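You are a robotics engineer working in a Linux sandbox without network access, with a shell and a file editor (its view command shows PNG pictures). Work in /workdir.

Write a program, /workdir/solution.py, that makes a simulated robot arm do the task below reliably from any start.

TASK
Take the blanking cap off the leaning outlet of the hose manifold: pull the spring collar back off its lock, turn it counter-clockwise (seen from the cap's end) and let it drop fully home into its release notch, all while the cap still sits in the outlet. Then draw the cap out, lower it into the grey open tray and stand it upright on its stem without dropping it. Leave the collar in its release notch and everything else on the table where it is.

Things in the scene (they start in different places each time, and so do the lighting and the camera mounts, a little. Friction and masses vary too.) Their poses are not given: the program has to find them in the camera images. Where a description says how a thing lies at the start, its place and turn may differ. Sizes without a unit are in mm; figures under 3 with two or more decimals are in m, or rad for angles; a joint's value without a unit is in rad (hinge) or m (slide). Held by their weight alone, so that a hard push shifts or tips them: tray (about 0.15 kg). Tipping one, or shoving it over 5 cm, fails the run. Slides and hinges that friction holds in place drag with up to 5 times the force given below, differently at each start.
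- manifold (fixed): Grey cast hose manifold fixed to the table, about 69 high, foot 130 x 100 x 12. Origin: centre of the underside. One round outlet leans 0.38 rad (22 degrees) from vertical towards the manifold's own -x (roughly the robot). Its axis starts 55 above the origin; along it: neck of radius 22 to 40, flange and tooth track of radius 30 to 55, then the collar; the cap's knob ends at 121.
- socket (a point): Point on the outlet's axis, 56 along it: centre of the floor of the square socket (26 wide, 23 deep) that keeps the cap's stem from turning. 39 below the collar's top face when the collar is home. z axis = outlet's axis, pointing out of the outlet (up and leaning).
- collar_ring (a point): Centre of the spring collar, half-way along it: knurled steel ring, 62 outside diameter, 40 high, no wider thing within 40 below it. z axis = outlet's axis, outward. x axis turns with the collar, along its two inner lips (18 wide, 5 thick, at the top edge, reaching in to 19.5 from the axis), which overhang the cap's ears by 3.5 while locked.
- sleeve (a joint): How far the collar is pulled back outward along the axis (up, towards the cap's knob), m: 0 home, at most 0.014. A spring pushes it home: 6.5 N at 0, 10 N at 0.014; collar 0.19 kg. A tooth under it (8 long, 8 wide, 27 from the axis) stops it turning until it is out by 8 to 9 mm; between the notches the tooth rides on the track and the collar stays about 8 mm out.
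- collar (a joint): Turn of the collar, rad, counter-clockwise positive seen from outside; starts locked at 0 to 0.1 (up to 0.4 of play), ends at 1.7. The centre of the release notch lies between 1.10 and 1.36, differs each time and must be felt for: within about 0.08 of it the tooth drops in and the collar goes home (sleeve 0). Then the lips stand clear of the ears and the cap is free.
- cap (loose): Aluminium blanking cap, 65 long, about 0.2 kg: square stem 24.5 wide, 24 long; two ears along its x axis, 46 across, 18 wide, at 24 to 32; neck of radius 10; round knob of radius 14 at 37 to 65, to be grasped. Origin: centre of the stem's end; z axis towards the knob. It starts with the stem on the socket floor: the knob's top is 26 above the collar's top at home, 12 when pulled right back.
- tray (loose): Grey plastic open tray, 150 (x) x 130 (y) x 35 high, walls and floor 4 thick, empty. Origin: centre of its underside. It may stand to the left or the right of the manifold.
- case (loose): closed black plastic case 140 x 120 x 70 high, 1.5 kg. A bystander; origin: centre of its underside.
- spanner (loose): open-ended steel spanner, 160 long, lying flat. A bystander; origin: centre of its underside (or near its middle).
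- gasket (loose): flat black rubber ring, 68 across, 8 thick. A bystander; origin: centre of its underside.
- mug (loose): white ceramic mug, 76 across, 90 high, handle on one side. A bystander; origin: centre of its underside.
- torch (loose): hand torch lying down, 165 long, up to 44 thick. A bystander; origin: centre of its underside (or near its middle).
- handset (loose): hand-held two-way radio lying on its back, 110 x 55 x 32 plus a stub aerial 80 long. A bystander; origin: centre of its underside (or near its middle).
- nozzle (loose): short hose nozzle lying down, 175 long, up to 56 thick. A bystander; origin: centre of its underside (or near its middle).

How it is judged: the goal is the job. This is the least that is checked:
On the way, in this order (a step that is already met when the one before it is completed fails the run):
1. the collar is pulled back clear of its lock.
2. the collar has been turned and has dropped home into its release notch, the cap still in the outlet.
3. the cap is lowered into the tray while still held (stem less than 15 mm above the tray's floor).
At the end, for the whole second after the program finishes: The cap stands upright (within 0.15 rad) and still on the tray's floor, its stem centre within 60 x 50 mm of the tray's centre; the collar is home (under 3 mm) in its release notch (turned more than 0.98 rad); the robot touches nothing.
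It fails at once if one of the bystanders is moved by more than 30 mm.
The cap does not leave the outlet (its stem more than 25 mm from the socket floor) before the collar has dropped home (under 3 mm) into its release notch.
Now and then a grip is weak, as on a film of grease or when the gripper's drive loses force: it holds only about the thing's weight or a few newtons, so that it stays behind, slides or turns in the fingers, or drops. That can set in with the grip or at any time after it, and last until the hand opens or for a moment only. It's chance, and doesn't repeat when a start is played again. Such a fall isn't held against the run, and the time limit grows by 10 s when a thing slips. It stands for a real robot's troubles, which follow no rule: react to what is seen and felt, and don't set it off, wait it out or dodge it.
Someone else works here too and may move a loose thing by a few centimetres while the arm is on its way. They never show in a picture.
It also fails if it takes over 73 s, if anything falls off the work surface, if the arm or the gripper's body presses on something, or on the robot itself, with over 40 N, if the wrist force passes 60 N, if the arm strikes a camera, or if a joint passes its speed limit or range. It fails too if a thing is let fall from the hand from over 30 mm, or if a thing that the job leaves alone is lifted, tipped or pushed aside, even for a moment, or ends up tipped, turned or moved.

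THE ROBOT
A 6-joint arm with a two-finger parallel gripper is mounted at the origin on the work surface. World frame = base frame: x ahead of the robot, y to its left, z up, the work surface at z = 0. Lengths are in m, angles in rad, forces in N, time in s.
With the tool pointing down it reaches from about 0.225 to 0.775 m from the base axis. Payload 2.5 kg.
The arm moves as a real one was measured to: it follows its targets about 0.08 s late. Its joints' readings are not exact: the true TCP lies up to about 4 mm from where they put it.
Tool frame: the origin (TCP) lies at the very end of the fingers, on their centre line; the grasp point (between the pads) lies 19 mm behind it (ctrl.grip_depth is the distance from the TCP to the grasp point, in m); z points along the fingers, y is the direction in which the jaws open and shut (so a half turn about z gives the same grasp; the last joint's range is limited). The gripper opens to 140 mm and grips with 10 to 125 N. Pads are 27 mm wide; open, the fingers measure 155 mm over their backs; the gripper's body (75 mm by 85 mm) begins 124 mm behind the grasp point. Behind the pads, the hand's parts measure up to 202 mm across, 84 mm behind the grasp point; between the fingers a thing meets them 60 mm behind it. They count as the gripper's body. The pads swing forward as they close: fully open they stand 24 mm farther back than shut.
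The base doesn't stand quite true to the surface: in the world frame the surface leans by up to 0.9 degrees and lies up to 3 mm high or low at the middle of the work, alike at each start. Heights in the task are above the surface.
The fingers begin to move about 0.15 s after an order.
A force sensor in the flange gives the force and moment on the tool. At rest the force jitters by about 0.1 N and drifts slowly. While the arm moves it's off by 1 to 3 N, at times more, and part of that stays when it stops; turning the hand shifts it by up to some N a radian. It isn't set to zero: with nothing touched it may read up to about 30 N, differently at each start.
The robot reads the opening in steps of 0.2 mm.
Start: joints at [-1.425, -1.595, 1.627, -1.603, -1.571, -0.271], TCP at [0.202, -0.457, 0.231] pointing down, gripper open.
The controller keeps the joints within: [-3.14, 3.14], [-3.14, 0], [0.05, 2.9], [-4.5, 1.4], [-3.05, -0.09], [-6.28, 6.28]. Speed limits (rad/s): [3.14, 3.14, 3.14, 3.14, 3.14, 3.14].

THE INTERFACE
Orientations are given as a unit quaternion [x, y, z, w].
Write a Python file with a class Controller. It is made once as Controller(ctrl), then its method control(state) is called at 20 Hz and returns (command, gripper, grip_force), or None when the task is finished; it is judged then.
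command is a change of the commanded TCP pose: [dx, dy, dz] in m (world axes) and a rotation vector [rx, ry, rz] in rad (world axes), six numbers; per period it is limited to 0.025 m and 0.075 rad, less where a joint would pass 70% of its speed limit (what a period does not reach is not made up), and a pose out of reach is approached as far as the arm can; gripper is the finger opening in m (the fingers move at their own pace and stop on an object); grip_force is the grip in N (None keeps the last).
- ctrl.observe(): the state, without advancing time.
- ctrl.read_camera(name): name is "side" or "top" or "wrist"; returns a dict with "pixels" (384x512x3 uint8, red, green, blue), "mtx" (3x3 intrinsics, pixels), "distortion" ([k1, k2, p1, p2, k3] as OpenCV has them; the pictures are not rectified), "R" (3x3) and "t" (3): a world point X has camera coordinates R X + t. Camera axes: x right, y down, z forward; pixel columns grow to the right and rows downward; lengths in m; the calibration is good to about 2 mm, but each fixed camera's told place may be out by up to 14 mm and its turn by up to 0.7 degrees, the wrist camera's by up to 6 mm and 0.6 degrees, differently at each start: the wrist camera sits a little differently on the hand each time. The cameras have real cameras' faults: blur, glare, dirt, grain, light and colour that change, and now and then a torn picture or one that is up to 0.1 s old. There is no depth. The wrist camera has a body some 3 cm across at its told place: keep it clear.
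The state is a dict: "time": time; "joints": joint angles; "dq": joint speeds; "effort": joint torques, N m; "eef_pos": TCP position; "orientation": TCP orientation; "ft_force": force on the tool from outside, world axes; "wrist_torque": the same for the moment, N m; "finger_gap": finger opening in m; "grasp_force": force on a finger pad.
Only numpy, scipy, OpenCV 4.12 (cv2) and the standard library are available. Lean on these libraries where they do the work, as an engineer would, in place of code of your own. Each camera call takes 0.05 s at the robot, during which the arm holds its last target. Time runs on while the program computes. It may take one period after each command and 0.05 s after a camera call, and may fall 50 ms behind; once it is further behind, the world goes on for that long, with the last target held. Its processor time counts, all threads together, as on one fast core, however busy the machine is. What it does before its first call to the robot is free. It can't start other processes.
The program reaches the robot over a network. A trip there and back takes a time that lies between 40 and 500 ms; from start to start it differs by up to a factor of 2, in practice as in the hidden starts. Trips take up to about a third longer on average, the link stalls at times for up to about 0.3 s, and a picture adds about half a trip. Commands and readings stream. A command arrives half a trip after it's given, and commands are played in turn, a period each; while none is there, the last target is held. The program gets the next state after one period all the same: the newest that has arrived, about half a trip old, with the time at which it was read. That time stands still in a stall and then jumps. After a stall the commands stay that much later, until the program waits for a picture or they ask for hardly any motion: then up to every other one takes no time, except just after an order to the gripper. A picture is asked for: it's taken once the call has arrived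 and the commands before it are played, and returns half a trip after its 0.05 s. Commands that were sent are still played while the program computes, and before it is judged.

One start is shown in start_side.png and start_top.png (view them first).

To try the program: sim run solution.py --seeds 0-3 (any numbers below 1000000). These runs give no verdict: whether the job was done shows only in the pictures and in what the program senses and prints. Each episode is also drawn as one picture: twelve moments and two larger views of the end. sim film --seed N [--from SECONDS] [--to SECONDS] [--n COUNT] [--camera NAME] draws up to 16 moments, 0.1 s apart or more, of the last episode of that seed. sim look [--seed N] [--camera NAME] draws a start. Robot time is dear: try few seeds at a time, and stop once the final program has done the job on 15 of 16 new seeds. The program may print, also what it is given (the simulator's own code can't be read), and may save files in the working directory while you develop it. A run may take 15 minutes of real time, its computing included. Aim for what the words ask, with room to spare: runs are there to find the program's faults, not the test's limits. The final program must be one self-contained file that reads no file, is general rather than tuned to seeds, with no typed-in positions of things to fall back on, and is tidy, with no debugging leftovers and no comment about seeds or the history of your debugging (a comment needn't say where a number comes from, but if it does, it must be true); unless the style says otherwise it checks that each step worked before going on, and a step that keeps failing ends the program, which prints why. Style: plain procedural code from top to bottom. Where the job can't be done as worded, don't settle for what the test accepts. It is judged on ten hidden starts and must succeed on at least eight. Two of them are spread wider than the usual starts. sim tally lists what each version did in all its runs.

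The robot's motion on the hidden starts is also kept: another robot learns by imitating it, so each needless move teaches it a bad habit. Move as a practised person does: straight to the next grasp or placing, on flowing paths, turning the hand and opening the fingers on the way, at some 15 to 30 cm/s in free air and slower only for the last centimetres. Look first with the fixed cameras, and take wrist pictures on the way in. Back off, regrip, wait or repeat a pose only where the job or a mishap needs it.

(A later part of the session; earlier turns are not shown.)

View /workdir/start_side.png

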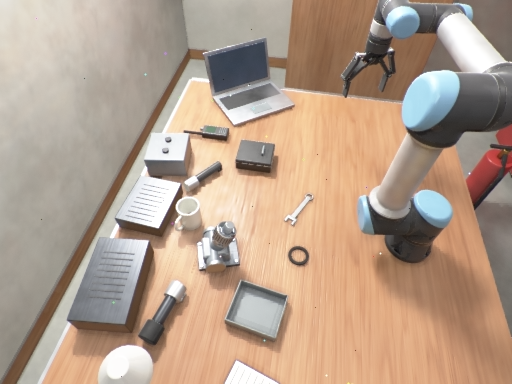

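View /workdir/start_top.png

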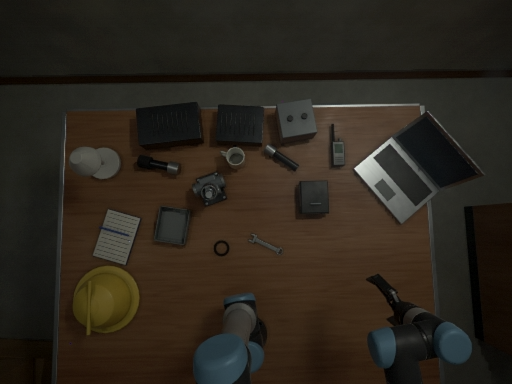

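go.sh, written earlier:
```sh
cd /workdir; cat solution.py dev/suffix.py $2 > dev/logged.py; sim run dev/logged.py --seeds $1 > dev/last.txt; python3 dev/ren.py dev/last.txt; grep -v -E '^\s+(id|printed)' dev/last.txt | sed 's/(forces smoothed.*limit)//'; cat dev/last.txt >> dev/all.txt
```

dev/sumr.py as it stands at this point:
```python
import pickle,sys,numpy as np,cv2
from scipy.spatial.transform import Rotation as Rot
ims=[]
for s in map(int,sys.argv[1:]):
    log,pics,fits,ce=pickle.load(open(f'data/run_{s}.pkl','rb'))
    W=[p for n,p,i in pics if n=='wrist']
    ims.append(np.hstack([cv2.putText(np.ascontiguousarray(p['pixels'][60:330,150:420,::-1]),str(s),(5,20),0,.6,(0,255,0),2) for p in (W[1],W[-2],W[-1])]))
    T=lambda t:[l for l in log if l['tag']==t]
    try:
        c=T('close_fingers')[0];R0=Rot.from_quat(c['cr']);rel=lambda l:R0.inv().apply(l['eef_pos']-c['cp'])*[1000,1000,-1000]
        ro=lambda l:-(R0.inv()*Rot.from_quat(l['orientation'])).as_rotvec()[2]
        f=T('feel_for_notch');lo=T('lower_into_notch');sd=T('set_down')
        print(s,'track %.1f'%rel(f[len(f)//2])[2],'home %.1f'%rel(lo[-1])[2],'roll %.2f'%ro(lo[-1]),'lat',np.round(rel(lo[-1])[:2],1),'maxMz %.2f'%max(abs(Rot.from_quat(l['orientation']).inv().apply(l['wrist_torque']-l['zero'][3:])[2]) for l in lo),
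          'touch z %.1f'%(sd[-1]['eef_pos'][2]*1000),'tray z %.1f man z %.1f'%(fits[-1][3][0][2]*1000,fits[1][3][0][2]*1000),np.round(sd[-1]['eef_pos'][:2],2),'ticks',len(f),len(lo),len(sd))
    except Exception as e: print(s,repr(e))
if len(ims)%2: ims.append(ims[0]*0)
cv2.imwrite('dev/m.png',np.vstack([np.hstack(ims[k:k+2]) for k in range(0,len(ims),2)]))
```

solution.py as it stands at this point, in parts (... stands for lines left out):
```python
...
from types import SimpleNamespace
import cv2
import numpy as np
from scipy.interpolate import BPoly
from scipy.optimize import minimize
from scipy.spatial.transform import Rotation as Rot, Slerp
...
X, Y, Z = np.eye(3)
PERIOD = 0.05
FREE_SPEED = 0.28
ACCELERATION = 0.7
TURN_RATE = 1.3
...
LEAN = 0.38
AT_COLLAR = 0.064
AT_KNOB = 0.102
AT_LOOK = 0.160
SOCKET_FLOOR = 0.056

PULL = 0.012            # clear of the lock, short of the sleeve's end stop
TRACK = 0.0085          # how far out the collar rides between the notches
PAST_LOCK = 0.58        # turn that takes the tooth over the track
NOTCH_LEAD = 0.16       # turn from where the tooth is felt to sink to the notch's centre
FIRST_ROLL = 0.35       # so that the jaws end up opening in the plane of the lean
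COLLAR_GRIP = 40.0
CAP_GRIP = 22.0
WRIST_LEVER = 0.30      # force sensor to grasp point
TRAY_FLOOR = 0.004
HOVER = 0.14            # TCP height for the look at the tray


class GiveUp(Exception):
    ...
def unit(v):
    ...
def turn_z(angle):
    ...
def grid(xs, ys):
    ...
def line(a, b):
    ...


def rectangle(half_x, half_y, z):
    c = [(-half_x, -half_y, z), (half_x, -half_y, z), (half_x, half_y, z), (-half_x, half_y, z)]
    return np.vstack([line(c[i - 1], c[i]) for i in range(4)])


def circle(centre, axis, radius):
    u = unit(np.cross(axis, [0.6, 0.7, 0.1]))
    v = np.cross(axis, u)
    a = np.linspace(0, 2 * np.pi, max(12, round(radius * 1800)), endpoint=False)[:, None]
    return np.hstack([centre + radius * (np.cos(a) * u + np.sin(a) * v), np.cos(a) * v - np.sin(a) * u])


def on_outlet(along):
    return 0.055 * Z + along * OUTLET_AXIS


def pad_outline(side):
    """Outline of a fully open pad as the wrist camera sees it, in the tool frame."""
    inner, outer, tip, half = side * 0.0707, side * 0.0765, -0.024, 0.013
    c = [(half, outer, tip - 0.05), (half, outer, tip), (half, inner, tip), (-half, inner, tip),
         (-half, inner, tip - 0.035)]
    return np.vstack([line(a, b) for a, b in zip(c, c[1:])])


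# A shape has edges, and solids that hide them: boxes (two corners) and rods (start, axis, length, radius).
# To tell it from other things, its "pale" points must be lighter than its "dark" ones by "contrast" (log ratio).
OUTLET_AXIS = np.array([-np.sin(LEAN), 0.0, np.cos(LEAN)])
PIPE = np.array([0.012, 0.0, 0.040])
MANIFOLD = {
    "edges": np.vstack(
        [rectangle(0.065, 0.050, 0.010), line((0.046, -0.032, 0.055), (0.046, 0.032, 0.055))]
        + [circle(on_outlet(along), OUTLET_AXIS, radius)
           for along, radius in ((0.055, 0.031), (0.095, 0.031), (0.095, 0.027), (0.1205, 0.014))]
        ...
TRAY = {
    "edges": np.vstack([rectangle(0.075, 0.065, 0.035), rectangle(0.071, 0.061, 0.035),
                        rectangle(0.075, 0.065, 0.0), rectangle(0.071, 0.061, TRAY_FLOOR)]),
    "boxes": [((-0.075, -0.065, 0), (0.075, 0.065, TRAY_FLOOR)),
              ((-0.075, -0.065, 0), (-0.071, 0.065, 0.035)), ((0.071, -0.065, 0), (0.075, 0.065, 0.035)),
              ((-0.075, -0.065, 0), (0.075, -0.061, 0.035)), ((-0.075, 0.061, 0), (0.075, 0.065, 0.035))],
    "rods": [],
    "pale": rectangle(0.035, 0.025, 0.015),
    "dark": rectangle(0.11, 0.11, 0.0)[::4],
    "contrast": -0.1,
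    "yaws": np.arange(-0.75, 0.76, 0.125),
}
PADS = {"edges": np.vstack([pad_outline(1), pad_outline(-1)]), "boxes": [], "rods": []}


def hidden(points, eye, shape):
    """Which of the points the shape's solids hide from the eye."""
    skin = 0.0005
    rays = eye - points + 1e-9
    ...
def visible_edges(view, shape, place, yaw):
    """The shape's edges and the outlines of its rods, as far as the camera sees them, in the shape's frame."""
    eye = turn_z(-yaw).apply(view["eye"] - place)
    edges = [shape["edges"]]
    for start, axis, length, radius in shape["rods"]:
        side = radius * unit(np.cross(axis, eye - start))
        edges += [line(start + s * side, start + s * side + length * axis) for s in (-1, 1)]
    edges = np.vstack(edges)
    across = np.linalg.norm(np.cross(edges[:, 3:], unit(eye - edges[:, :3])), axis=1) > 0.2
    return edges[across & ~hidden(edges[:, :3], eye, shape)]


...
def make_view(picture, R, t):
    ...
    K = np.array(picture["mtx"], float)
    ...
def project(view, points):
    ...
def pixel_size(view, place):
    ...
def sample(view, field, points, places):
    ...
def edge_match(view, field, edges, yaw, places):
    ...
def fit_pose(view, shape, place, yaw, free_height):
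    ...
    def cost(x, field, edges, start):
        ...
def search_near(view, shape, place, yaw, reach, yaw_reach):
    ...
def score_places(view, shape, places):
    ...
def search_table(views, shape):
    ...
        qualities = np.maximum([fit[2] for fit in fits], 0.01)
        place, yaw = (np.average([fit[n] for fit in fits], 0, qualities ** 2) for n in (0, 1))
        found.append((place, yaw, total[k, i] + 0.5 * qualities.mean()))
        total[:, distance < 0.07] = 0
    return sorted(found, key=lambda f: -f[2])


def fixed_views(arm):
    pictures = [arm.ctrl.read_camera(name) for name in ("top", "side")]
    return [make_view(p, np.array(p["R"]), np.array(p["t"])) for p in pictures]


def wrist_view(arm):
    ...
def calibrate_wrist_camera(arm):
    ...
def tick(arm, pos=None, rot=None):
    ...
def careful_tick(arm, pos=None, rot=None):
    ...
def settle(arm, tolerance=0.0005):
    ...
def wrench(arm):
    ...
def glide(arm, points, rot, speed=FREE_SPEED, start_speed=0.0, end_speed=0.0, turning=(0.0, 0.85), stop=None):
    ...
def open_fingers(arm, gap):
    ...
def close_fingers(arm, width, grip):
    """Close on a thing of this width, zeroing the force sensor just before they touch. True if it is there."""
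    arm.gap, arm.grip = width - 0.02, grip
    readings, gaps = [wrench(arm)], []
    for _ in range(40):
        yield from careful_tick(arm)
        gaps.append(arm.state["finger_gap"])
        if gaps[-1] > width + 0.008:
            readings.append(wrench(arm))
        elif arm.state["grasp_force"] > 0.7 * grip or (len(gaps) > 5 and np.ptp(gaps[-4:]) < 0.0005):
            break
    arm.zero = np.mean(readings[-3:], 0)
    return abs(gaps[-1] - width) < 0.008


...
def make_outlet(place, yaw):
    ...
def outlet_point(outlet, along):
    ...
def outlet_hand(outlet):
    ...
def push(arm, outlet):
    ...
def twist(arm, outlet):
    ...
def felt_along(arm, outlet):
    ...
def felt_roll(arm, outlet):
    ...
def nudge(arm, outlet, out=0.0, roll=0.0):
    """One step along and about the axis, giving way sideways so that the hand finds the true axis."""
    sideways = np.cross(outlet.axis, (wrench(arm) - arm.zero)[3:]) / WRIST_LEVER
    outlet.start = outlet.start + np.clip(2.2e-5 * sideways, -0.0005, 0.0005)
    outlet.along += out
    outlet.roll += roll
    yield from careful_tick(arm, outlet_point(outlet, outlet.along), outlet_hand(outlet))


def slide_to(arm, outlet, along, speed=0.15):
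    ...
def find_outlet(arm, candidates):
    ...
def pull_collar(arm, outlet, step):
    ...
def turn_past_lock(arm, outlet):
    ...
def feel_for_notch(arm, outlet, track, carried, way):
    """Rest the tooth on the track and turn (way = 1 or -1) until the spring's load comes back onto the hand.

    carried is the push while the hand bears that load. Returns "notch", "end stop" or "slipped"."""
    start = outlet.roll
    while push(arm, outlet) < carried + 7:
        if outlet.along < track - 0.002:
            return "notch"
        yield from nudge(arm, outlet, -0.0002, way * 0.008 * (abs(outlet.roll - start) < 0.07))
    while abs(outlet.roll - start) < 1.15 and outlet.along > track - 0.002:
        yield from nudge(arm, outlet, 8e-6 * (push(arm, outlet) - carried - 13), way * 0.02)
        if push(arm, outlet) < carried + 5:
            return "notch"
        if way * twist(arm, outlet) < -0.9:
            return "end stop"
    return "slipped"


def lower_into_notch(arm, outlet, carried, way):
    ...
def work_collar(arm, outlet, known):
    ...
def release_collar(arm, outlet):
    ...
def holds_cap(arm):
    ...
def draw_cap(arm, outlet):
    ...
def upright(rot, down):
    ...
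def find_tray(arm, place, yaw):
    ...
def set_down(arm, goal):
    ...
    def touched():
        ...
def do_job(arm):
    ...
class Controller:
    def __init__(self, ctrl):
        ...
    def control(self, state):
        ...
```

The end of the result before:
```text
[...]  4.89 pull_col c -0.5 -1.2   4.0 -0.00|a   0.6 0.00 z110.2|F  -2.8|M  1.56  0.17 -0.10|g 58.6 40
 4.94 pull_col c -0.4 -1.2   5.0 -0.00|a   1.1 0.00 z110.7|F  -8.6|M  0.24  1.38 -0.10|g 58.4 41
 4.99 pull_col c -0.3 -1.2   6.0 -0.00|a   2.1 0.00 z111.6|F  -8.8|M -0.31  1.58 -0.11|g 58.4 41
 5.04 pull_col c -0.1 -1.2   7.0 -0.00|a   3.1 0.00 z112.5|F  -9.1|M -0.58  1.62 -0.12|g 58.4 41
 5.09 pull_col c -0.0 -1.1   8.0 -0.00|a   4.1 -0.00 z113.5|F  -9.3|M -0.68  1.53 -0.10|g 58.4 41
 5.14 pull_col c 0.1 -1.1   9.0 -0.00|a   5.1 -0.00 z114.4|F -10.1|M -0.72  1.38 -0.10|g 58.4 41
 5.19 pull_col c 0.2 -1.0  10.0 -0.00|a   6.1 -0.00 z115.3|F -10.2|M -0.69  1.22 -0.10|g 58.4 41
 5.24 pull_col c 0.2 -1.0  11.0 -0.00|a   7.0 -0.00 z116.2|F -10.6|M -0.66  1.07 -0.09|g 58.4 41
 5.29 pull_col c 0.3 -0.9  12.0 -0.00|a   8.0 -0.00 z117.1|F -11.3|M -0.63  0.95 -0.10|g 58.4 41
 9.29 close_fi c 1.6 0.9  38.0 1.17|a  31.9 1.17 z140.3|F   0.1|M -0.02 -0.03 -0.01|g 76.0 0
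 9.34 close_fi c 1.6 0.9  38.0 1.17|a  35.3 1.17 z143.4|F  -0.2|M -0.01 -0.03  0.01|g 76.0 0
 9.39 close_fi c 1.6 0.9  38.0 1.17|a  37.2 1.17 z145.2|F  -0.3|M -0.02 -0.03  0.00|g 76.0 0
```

```bash
cd /workdir; python3 - <<'E'
s=open('solution.py').read()
def rep(a,b):
    global s
    assert s.count(a)==1,a
    s=s.replace(a,b)
rep('''    outlet.along += out
''','''    # The sensor's moment creeps as the hand turns; only a change faster than that is a real twist.
    arm.zero[3:] += outlet.axis * np.clip(twist(arm, outlet), -2 * abs(roll), 2 * abs(roll))
    outlet.along += out
''')
rep('''    arm.gap, arm.grip = width - 0.02, grip
''','''    arm.gap, arm.grip = width - 0.02, TOUCH_GRIP
''')
rep('''> 0.7 * grip or''','''> 0.7 * TOUCH_GRIP or''')
rep('''    arm.zero = np.mean(readings[-3:], 0)
''','''    arm.zero, arm.grip = np.mean(readings[-3:], 0), grip
''')
rep('''COLLAR_GRIP = 40.0
''','''TOUCH_GRIP = 14.0       # the fingers close gently and tighten once they touch
COLLAR_GRIP = 40.0
''')
rep('8e-6 * (push(arm, outlet) - carried - 13)','9e-6 * (push(arm, outlet) - carried - 15)')
rep('((0.055, 0.031), (0.095, 0.031), (0.095, 0.027), (0.1205, 0.014))','((0.055, 0.0305), (0.095, 0.0305), (0.095, 0.0265), (0.1205, 0.0135))')
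rep('rectangle(0.065, 0.050, 0.010), line','rectangle(0.0645, 0.0495, 0.010), line')
open('solution.py','w').write(s)
E
cat > dev/t3.py <<'E'
import sys,pickle; sys.path.insert(0,'.')
from solution import *
for s in (0,1,2,4,5,6,7,8,9,10,11):
    log,pics,fits,(turn,shift)=pickle.load(open(f'data/run_{s}.pkl','rb'))
    i,p,y,r=fits[1];pic=pics[i][1];v=make_view(pic,turn@pic['R'],turn@pic['t']+shift)
    n=search_near(v,MANIFOLD,p,y,.025,.15)
    wrong=search_near(v,MANIFOLD,p+[0,.08,0],y,.04,.15)[2]
    i,p,y,r2=fits[2];pic=pics[i][1];v=make_view(pic,turn@pic['R'],turn@pic['t']+shift)
    wt=max(search_near(v,TRAY,p+d,y,.03,.2)[2] for d in ([0,.08,0],[.08,0,0],[0,-.08,0],[-.08,0,0]))
    print(s,np.round(n[0]*1000,1),np.round((n[0]-r[0])*1000,1),'%.3f q %.2f -> %.2f wrong %.2f | tray %.2f wrong %.2f'%(n[1]-r[1],r[2],n[2],wrong,r2[2],wt))
E
OMP_NUM_THREADS=1 python3 dev/t3.py
cat > dev/drop.py <<'E'

# ---- deliberate drop, for testing the recovery only
_t2=tick; _D={'n':0,'go':None}
def tick(arm,pos=None,rot=None):
    tag=sys._getframe(1).f_back.f_code.co_name
    if _D['go'] is None: _D['go']=3+int(abs(_PICS[1][1]['t'][0])*1e7)%23
    if arm.grip==CAP_GRIP and tag in('do_job','carry_to_tray') and _D['n']<=_D['go']+2:
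        _D['n']+=1
        if _D['n']>_D['go'] :
            if _D['n']==_D['go']+1: print('  DROP at',_D['go'],np.round(arm.pos,3),arm.state['time'])
            g=arm.gap;arm.gap=0.034
            c=next(_t2(arm,pos,rot));arm.gap=g
            yield c;return
    yield from _t2(arm,pos,rot)
E
cat dev/drop.py > dev/drop0.py; cat >> dev/drop0.py <<'E'
_job=do_job
def do_job(arm):
    try: yield from _job(arm)
    except GiveUp as e:
        print(e,arm.pos);arm.gap=.12
        yield from glide(arm,[np.r_[arm.pos[:2],.2]],upright(arm.rot,arm.rot.apply(Z)))
        for _ in range(12): yield from tick(arm)
        wrist_view(arm);fixed_views(arm)
E
bash dev/go.sh 12-15 dev/drop0.py | grep -v -E 'PADS|table|drawn,'; for s in 12 13 14 15; do cp data/run_$s.pkl data/drop_$s.pkl; done; python3 -c "
import cv2,numpy as np,pickle
ims=[[p for n,p,i in pickle.load(open(f'data/drop_{s}.pkl','rb'))[1] if n=='wrist'][-1]['pixels'][:,:,::-1] for s in range(12,16)]
cv2.imwrite('dev/m.png',cv2.resize(np.vstack([np.hstack(ims[:2]),np.hstack(ims[2:])]),None,fx=1.8,fy=1.8,interpolation=cv2.INTER_CUBIC))
"
```

View /workdir/dev/m.png

```text
0 [598.3  86.9  -1.4] [0.5 0.  0.6] 0.007 q 0.36 -> 0.36 wrong 0.08 | tray 0.47 wrong 0.46
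1 [474.3 128.6  -2.4] [-0.2  0.2  1.5] -0.003 q 0.38 -> 0.38 wrong 0.09 | tray 0.44 wrong 0.44
2 [ 473.  -124.1   -4. ] [0.1 0.2 1. ] -0.001 q 0.36 -> 0.36 wrong 0.07 | tray 0.39 wrong 0.20
4 [698.   89.9  -4.6] [-0.5  0.7  3.2] 0.001 q 0.34 -> 0.35 wrong 0.08 | tray 0.33 wrong 0.19
5 [462.4 138.7  -2.6] [-0.4  0.4  1.8] -0.004 q 0.38 -> 0.38 wrong 0.12 | tray 0.40 wrong 0.15
6 [495.8  44.5  -3.6] [-0.4  0.2  1.3] -0.000 q 0.30 -> 0.31 wrong 0.06 | tray 0.35 wrong 0.35
7 [580.2 148.   -3.6] [-0.3  0.4  1.7] -0.000 q 0.38 -> 0.39 wrong 0.10 | tray 0.31 wrong 0.19
8 [ 5.321e+02 -1.000e-01 -2.900e+00] [-0.3  0.   1.6] -0.001 q 0.40 -> 0.40 wrong 0.09 | tray 0.40 wrong 0.27
9 [596.  144.2  -1.8] [-0.5  0.4  2.2] -0.004 q 0.39 -> 0.39 wrong 0.09 | tray 0.29 wrong 0.27
10 [ 621.1 -130.7   -4.2] [-0.2  0.5  3. ] -0.004 q 0.36 -> 0.37 wrong 0.09 | tray 0.37 wrong 0.22
11 [648.8 -14.9  -4.3] [-0.4  0.5  2.5] 0.002 q 0.37 -> 0.38 wrong 0.11 | tray 0.34 wrong 0.13
seed 12: ran (14.16 s, 0.33 s of it while the program computed)
  peaks : {'wrist_N': 13.09, 'joint_speed': 0.32}
      fit ['MANIFOLD'] [ 5.655e+02 -2.690e+01 -5.000e-01] d [-3. -8. -1.] yaw 0.301 d -0.007 q 0.37
    The collar is home in its release notch.
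      DROP at 6 [ 0.49  -0.084  0.226] 11.1583
    dropped [ 0.4570693  -0.1970045   0.20335183]
seed 13: ran (14.34 s, 0.62 s of it while the program computed)
  peaks : {'wrist_N': 15.11, 'joint_speed': 0.3}; upsets: ['tray was moved 32 mm at 11.6 s']
      fit ['MANIFOLD'] [549.2  38.1  -1.7] d [ 1. -5. -2.] yaw -0.173 d -0.021 q 0.40
    The collar is home in its release notch.
      DROP at 16 [ 0.474 -0.136  0.22 ] 11.2417
    dropped [ 0.47309775 -0.25791266  0.19602358]
seed 14: ran (15.11 s, 0.89 s of it while the program computed)
  peaks : {'wrist_N': 11.17, 'joint_speed': 0.33}
      fit ['MANIFOLD'] [588.6  47.   -2.6] d [-2. -7. -3.] yaw 0.602 d -0.003 q 0.34
    The collar is home in its release notch.
      DROP at 13 [ 0.502 -0.129  0.224] 12.0417
    dropped [ 0.47719711 -0.25083991  0.204913  ]
seed 15: ran (15.01 s, 0.58 s of it while the program computed)
  peaks : {'wrist_N': 15.21, 'joint_speed': 0.35}
      fit ['MANIFOLD'] [479.7 -12.   -4.2] d [ 5. -8. -4.] yaw -0.753 d 0.027 q 0.36
    The collar is home in its release notch.
      DROP at 15 [ 0.507 -0.124  0.216] 11.6667
    dropped [ 0.56088055 -0.22972931  0.18363069]
4 run
```

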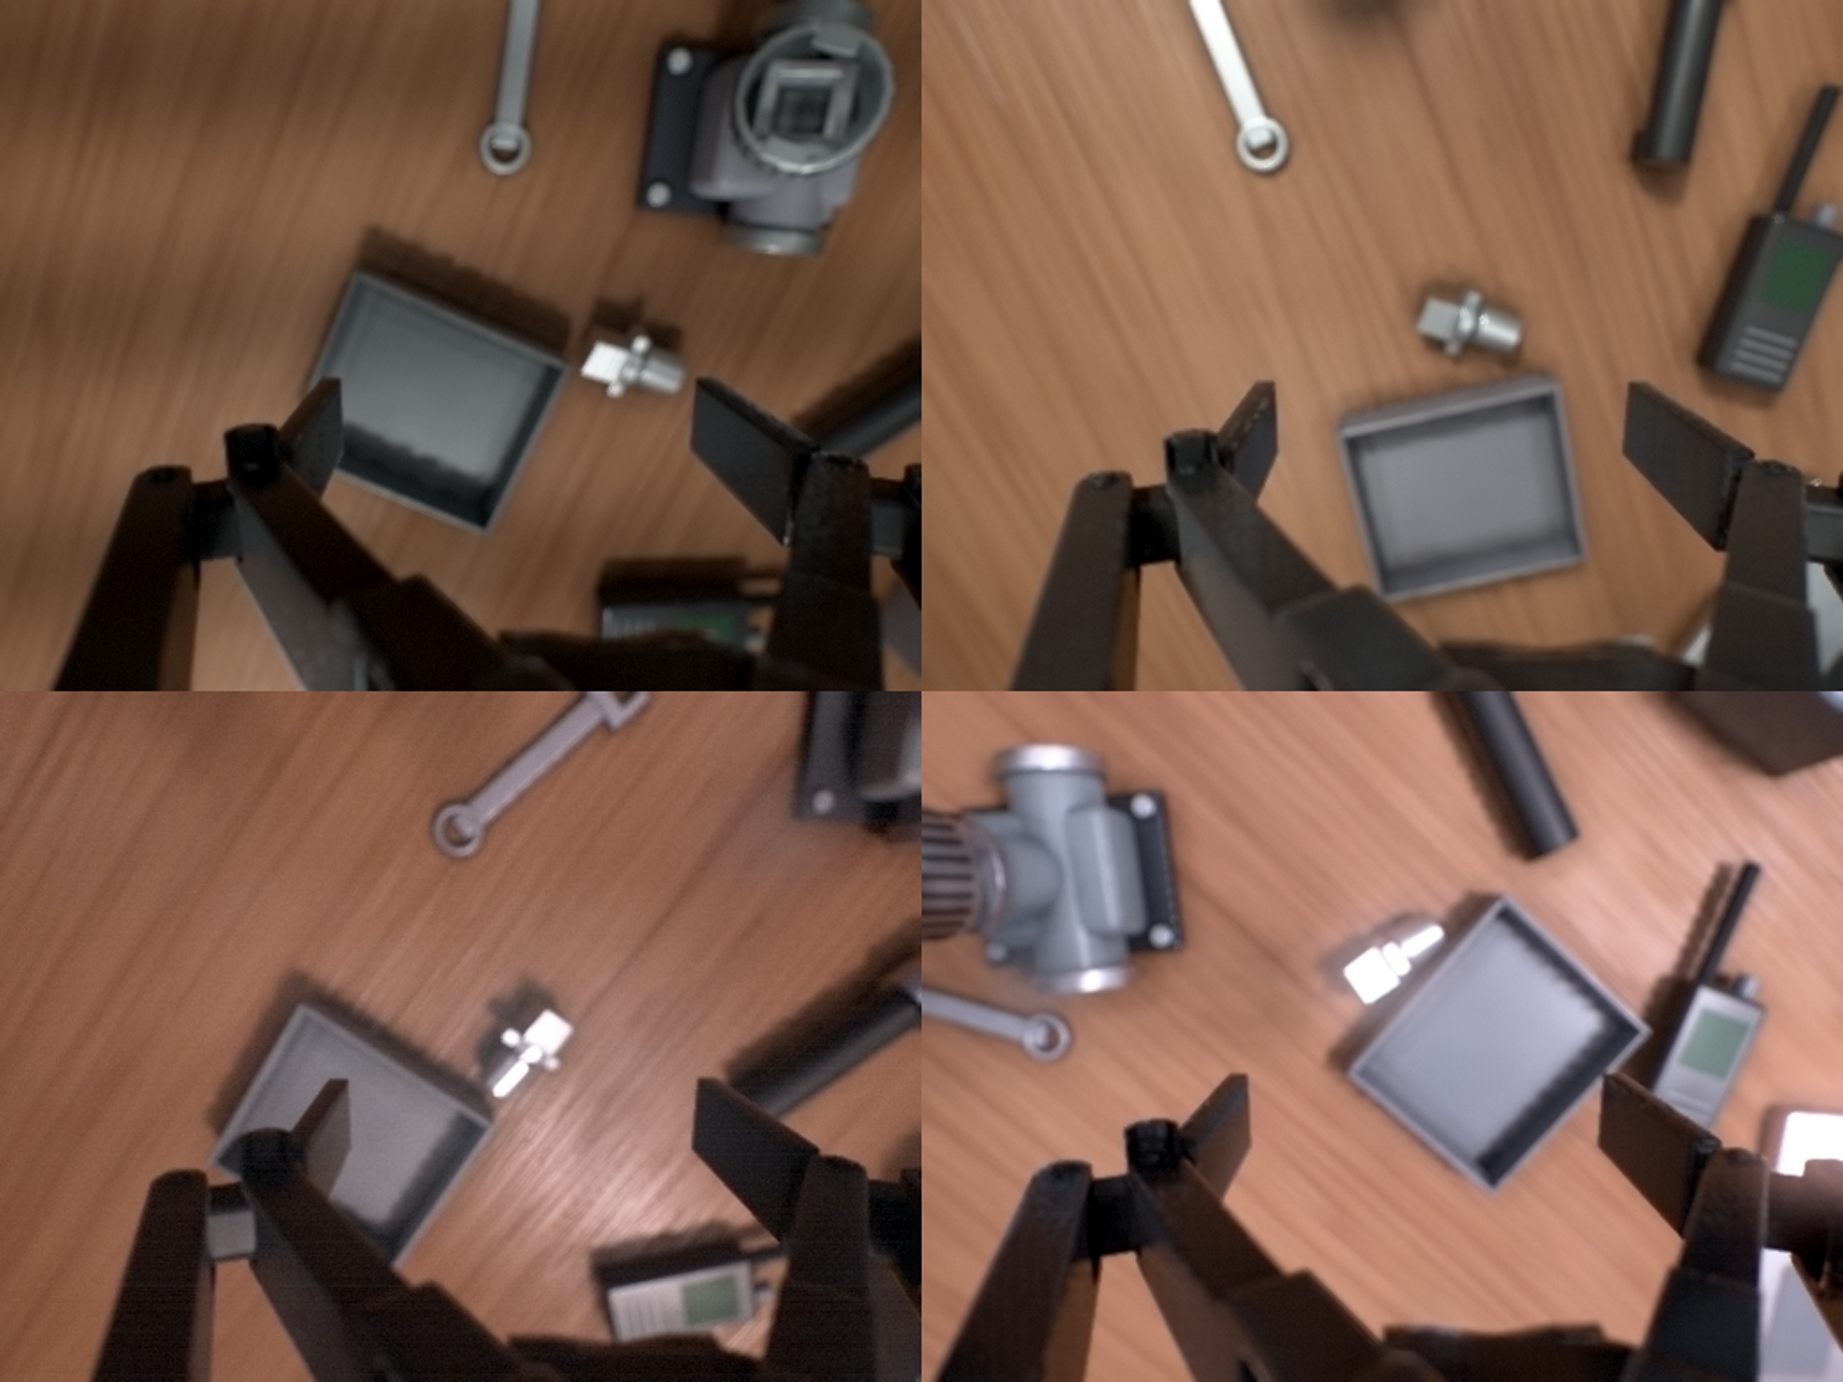

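```bash
cd /workdir; python3 - <<'E'
s=open('solution.py').read()
def rep(a,b):
    global s
    assert s.count(a)==1,a
    s=s.replace(a,b)
rep('''PADS = {"edges"''','''CAP = {
    "edges": np.vstack([box_edges(0.01225, 0.01225, 0, 0.024), box_edges(0.023, 0.009, 0.024, 0.032),
                        circle(0.032 * Z, Z, 0.017), circle(0.037 * Z, Z, 0.0135), circle(0.0645 * Z, Z, 0.0135)]),
    "boxes": [((-0.01225, -0.01225, 0), (0.01225, 0.01225, 0.024)), ((-0.023, -0.009, 0.024), (0.023, 0.009, 0.032))],
    "rods": [(0.024 * Z, Z, 0.008, 0.017), (0.037 * Z, Z, 0.0275, 0.0135)],
}
STANDING_CAP = dict(CAP, rest=(Rot.identity(), np.zeros(3)))
LYING_CAPS = [lying_cap(np.pi / 2, 0.0, 0.015), lying_cap(0.0, -0.25, 0.023)]
PADS = {"edges"''')
rep('''def circle(''','''def box_edges(half_x, half_y, z0, z1):
    posts = [line((x, y, z0), (x, y, z1)) for x in (-half_x, half_x) for y in (-half_y, half_y)]
    return np.vstack([rectangle(half_x, half_y, z0), rectangle(half_x, half_y, z1), *posts])


def circle(''')
rep('''def pad_outline''','''def lying_cap(roll, rise, height):
    """The cap on its side, knob towards x and rising by this angle, its middle at this height above the origin."""
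    turn = Rot.from_rotvec((np.pi / 2 - rise) * Y) * turn_z(roll)
    return dict(CAP, rest=(turn, height * Z - turn.apply(0.032 * Z)))


def pad_outline''')
rep('''    eye = turn_z(-yaw).apply(view["eye"] - place)
''','''    turn, shift = shape.get("rest", (Rot.identity(), np.zeros(3)))
    eye = turn.inv().apply(turn_z(-yaw).apply(view["eye"] - place) - shift)
''')
rep('''    return edges[across & ~hidden(edges[:, :3], eye, shape)]''','''    edges = edges[across & ~hidden(edges[:, :3], eye, shape)]
    return np.hstack([turn.apply(edges[:, :3]) + shift, turn.apply(edges[:, 3:])])''')
rep('''def fixed_views''','''def search_cap(view, shape, place, reach):
    """The best match for the cap, resting in one way, within reach of a place in a wrist view."""
    offsets = np.arange(-reach, reach, 2.2 * pixel_size(view, place))
    places = place + grid(offsets, offsets)
    found = []
    for yaw in np.arange(0, np.pi if shape is STANDING_CAP else 2 * np.pi, np.pi / 12):
        score = edge_match(view, "soft", visible_edges(view, shape, place, yaw)[::2], yaw, places)
        found.append((score.max(), places[score.argmax()], yaw))
    fits = [fit_pose(view, shape, at, yaw, False) for _, at, yaw in sorted(found, key=lambda f: -f[0])[:4]]
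    return max(fits, key=lambda f: f[2])


def fixed_views''')
open('solution.py','w').write(s)
E
cat > dev/t4.py <<'E'
import sys,pickle,time; sys.path.insert(0,'.')
from solution import *
import solution
ims=[]
for f in [f'drop_{s}' for s in range(12,16)]+[f'run_{s}' for s in (0,1,2,4,5,6,7,8,9,10,11)]:
    log,pics,fits,(turn,shift)=pickle.load(open(f'data/{f}.pkl','rb'))
    pic=[p for n,p,i in pics if n=='wrist'][-1];v=make_view(pic,turn@pic['R'],turn@pic['t']+shift)
    c=np.r_[log[-1]['eef_pos'][:2],-.002 if 'drop' in f else .002]
    t0=time.time();R=[search_cap(v,sh,c,.14) for sh in [STANDING_CAP]+LYING_CAPS]
    print(f,[(np.round((r[0]-c)[:2]*1000).tolist(),round(r[1],2).item(),round(r[2],2).item()) for r in R],'%.2f'%(time.time()-t0))
    k=np.argmax([r[2] for r in R]);sh=([STANDING_CAP]+LYING_CAPS)[k];p,y,q=R[k]
    im=cv2.undistort(np.ascontiguousarray(pic['pixels'][:,:,::-1]),np.array(pic['mtx']),np.array(pic['distortion']))
    P=project(v,turn_z(y).apply(visible_edges(v,sh,p,y)[:,:3])+p);o=np.int32(P.mean(0))-40
    im=cv2.resize(cv2.getRectSubPix(im,(80,80),tuple(map(float,o+39.5))),None,fx=5,fy=5,interpolation=cv2.INTER_CUBIC)
    for u in P: cv2.circle(im,tuple(np.int32((u-o+.5)*5)),1,(0,255,0),-1)
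    ims.append(im)
ims.append(ims[0]*0)
cv2.imwrite('dev/m.png',np.vstack([np.hstack(ims[k:k+4]) for k in range(0,16,4)]))
E
OMP_NUM_THREADS=1 python3 dev/t4.py
```

View /workdir/dev/m.png

```text
drop_12 [([-34.0, 97.0], 2.4, 0.33), ([-56.0, -5.0], 1.54, 0.32), ([15.0, 10.0], -0.06, 0.28)] 0.73
drop_13 [([-42.0, 134.0], 1.71, 0.38), ([149.0, -139.0], 0.62, 0.32), ([35.0, -37.0], 0.81, 0.26)] 0.61
drop_14 [([-84.0, 83.0], 1.3, 0.27), ([-63.0, -123.0], 3.13, 0.38), ([30.0, -24.0], 3.07, 0.3)] 0.58
drop_15 [([7.0, 34.0], 2.66, 0.29), ([86.0, -27.0], 3.18, 0.3), ([21.0, 30.0], 6.07, 0.27)] 0.67
run_0 [([-1.0, -0.0], 0.29, 0.36), ([-37.0, 69.0], 1.38, 0.36), ([-16.0, -87.0], 5.29, 0.26)] 1.12
run_1 [([-1.0, -0.0], 0.66, 0.36), ([5.0, -128.0], 0.88, 0.25), ([-49.0, -148.0], 4.76, 0.3)] 0.99
run_2 [([0.0, 0.0], 2.2, 0.37), ([-122.0, 3.0], 5.48, 0.26), ([-123.0, 19.0], 3.71, 0.29)] 0.97
run_4 [([-1.0, 1.0], 2.83, 0.32), ([-138.0, -71.0], 2.39, 0.18), ([12.0, -49.0], 1.66, 0.21)] 1.28
run_5 [([-0.0, -1.0], 2.85, 0.35), ([-86.0, -42.0], -0.08, 0.3), ([-149.0, -75.0], 3.94, 0.34)] 1.26
run_6 [([-2.0, -0.0], 3.1, 0.36), ([-80.0, -13.0], -0.17, 0.24), ([-61.0, -9.0], 4.57, 0.26)] 1.39
run_7 [([0.0, -0.0], 2.69, 0.39), ([-57.0, -11.0], 2.62, 0.27), ([13.0, -58.0], 1.71, 0.26)] 1.38
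run_8 [([-0.0, -0.0], 0.06, 0.33), ([-55.0, -123.0], 0.25, 0.29), ([-118.0, -100.0], 4.2, 0.3)] 0.91
run_9 [([-107.0, -99.0], 1.38, 0.31), ([-83.0, -86.0], 6.21, 0.28), ([-65.0, -36.0], 4.62, 0.26)] 1.10
run_10 [([-1.0, 1.0], 2.48, 0.44), ([-105.0, -68.0], 5.89, 0.29), ([-113.0, -52.0], 4.38, 0.32)] 0.98
run_11 [([-108.0, -74.0], 1.42, 0.31), ([-96.0, -88.0], 6.08, 0.31), ([-59.0, -13.0], 4.17, 0.26)] 0.92
```

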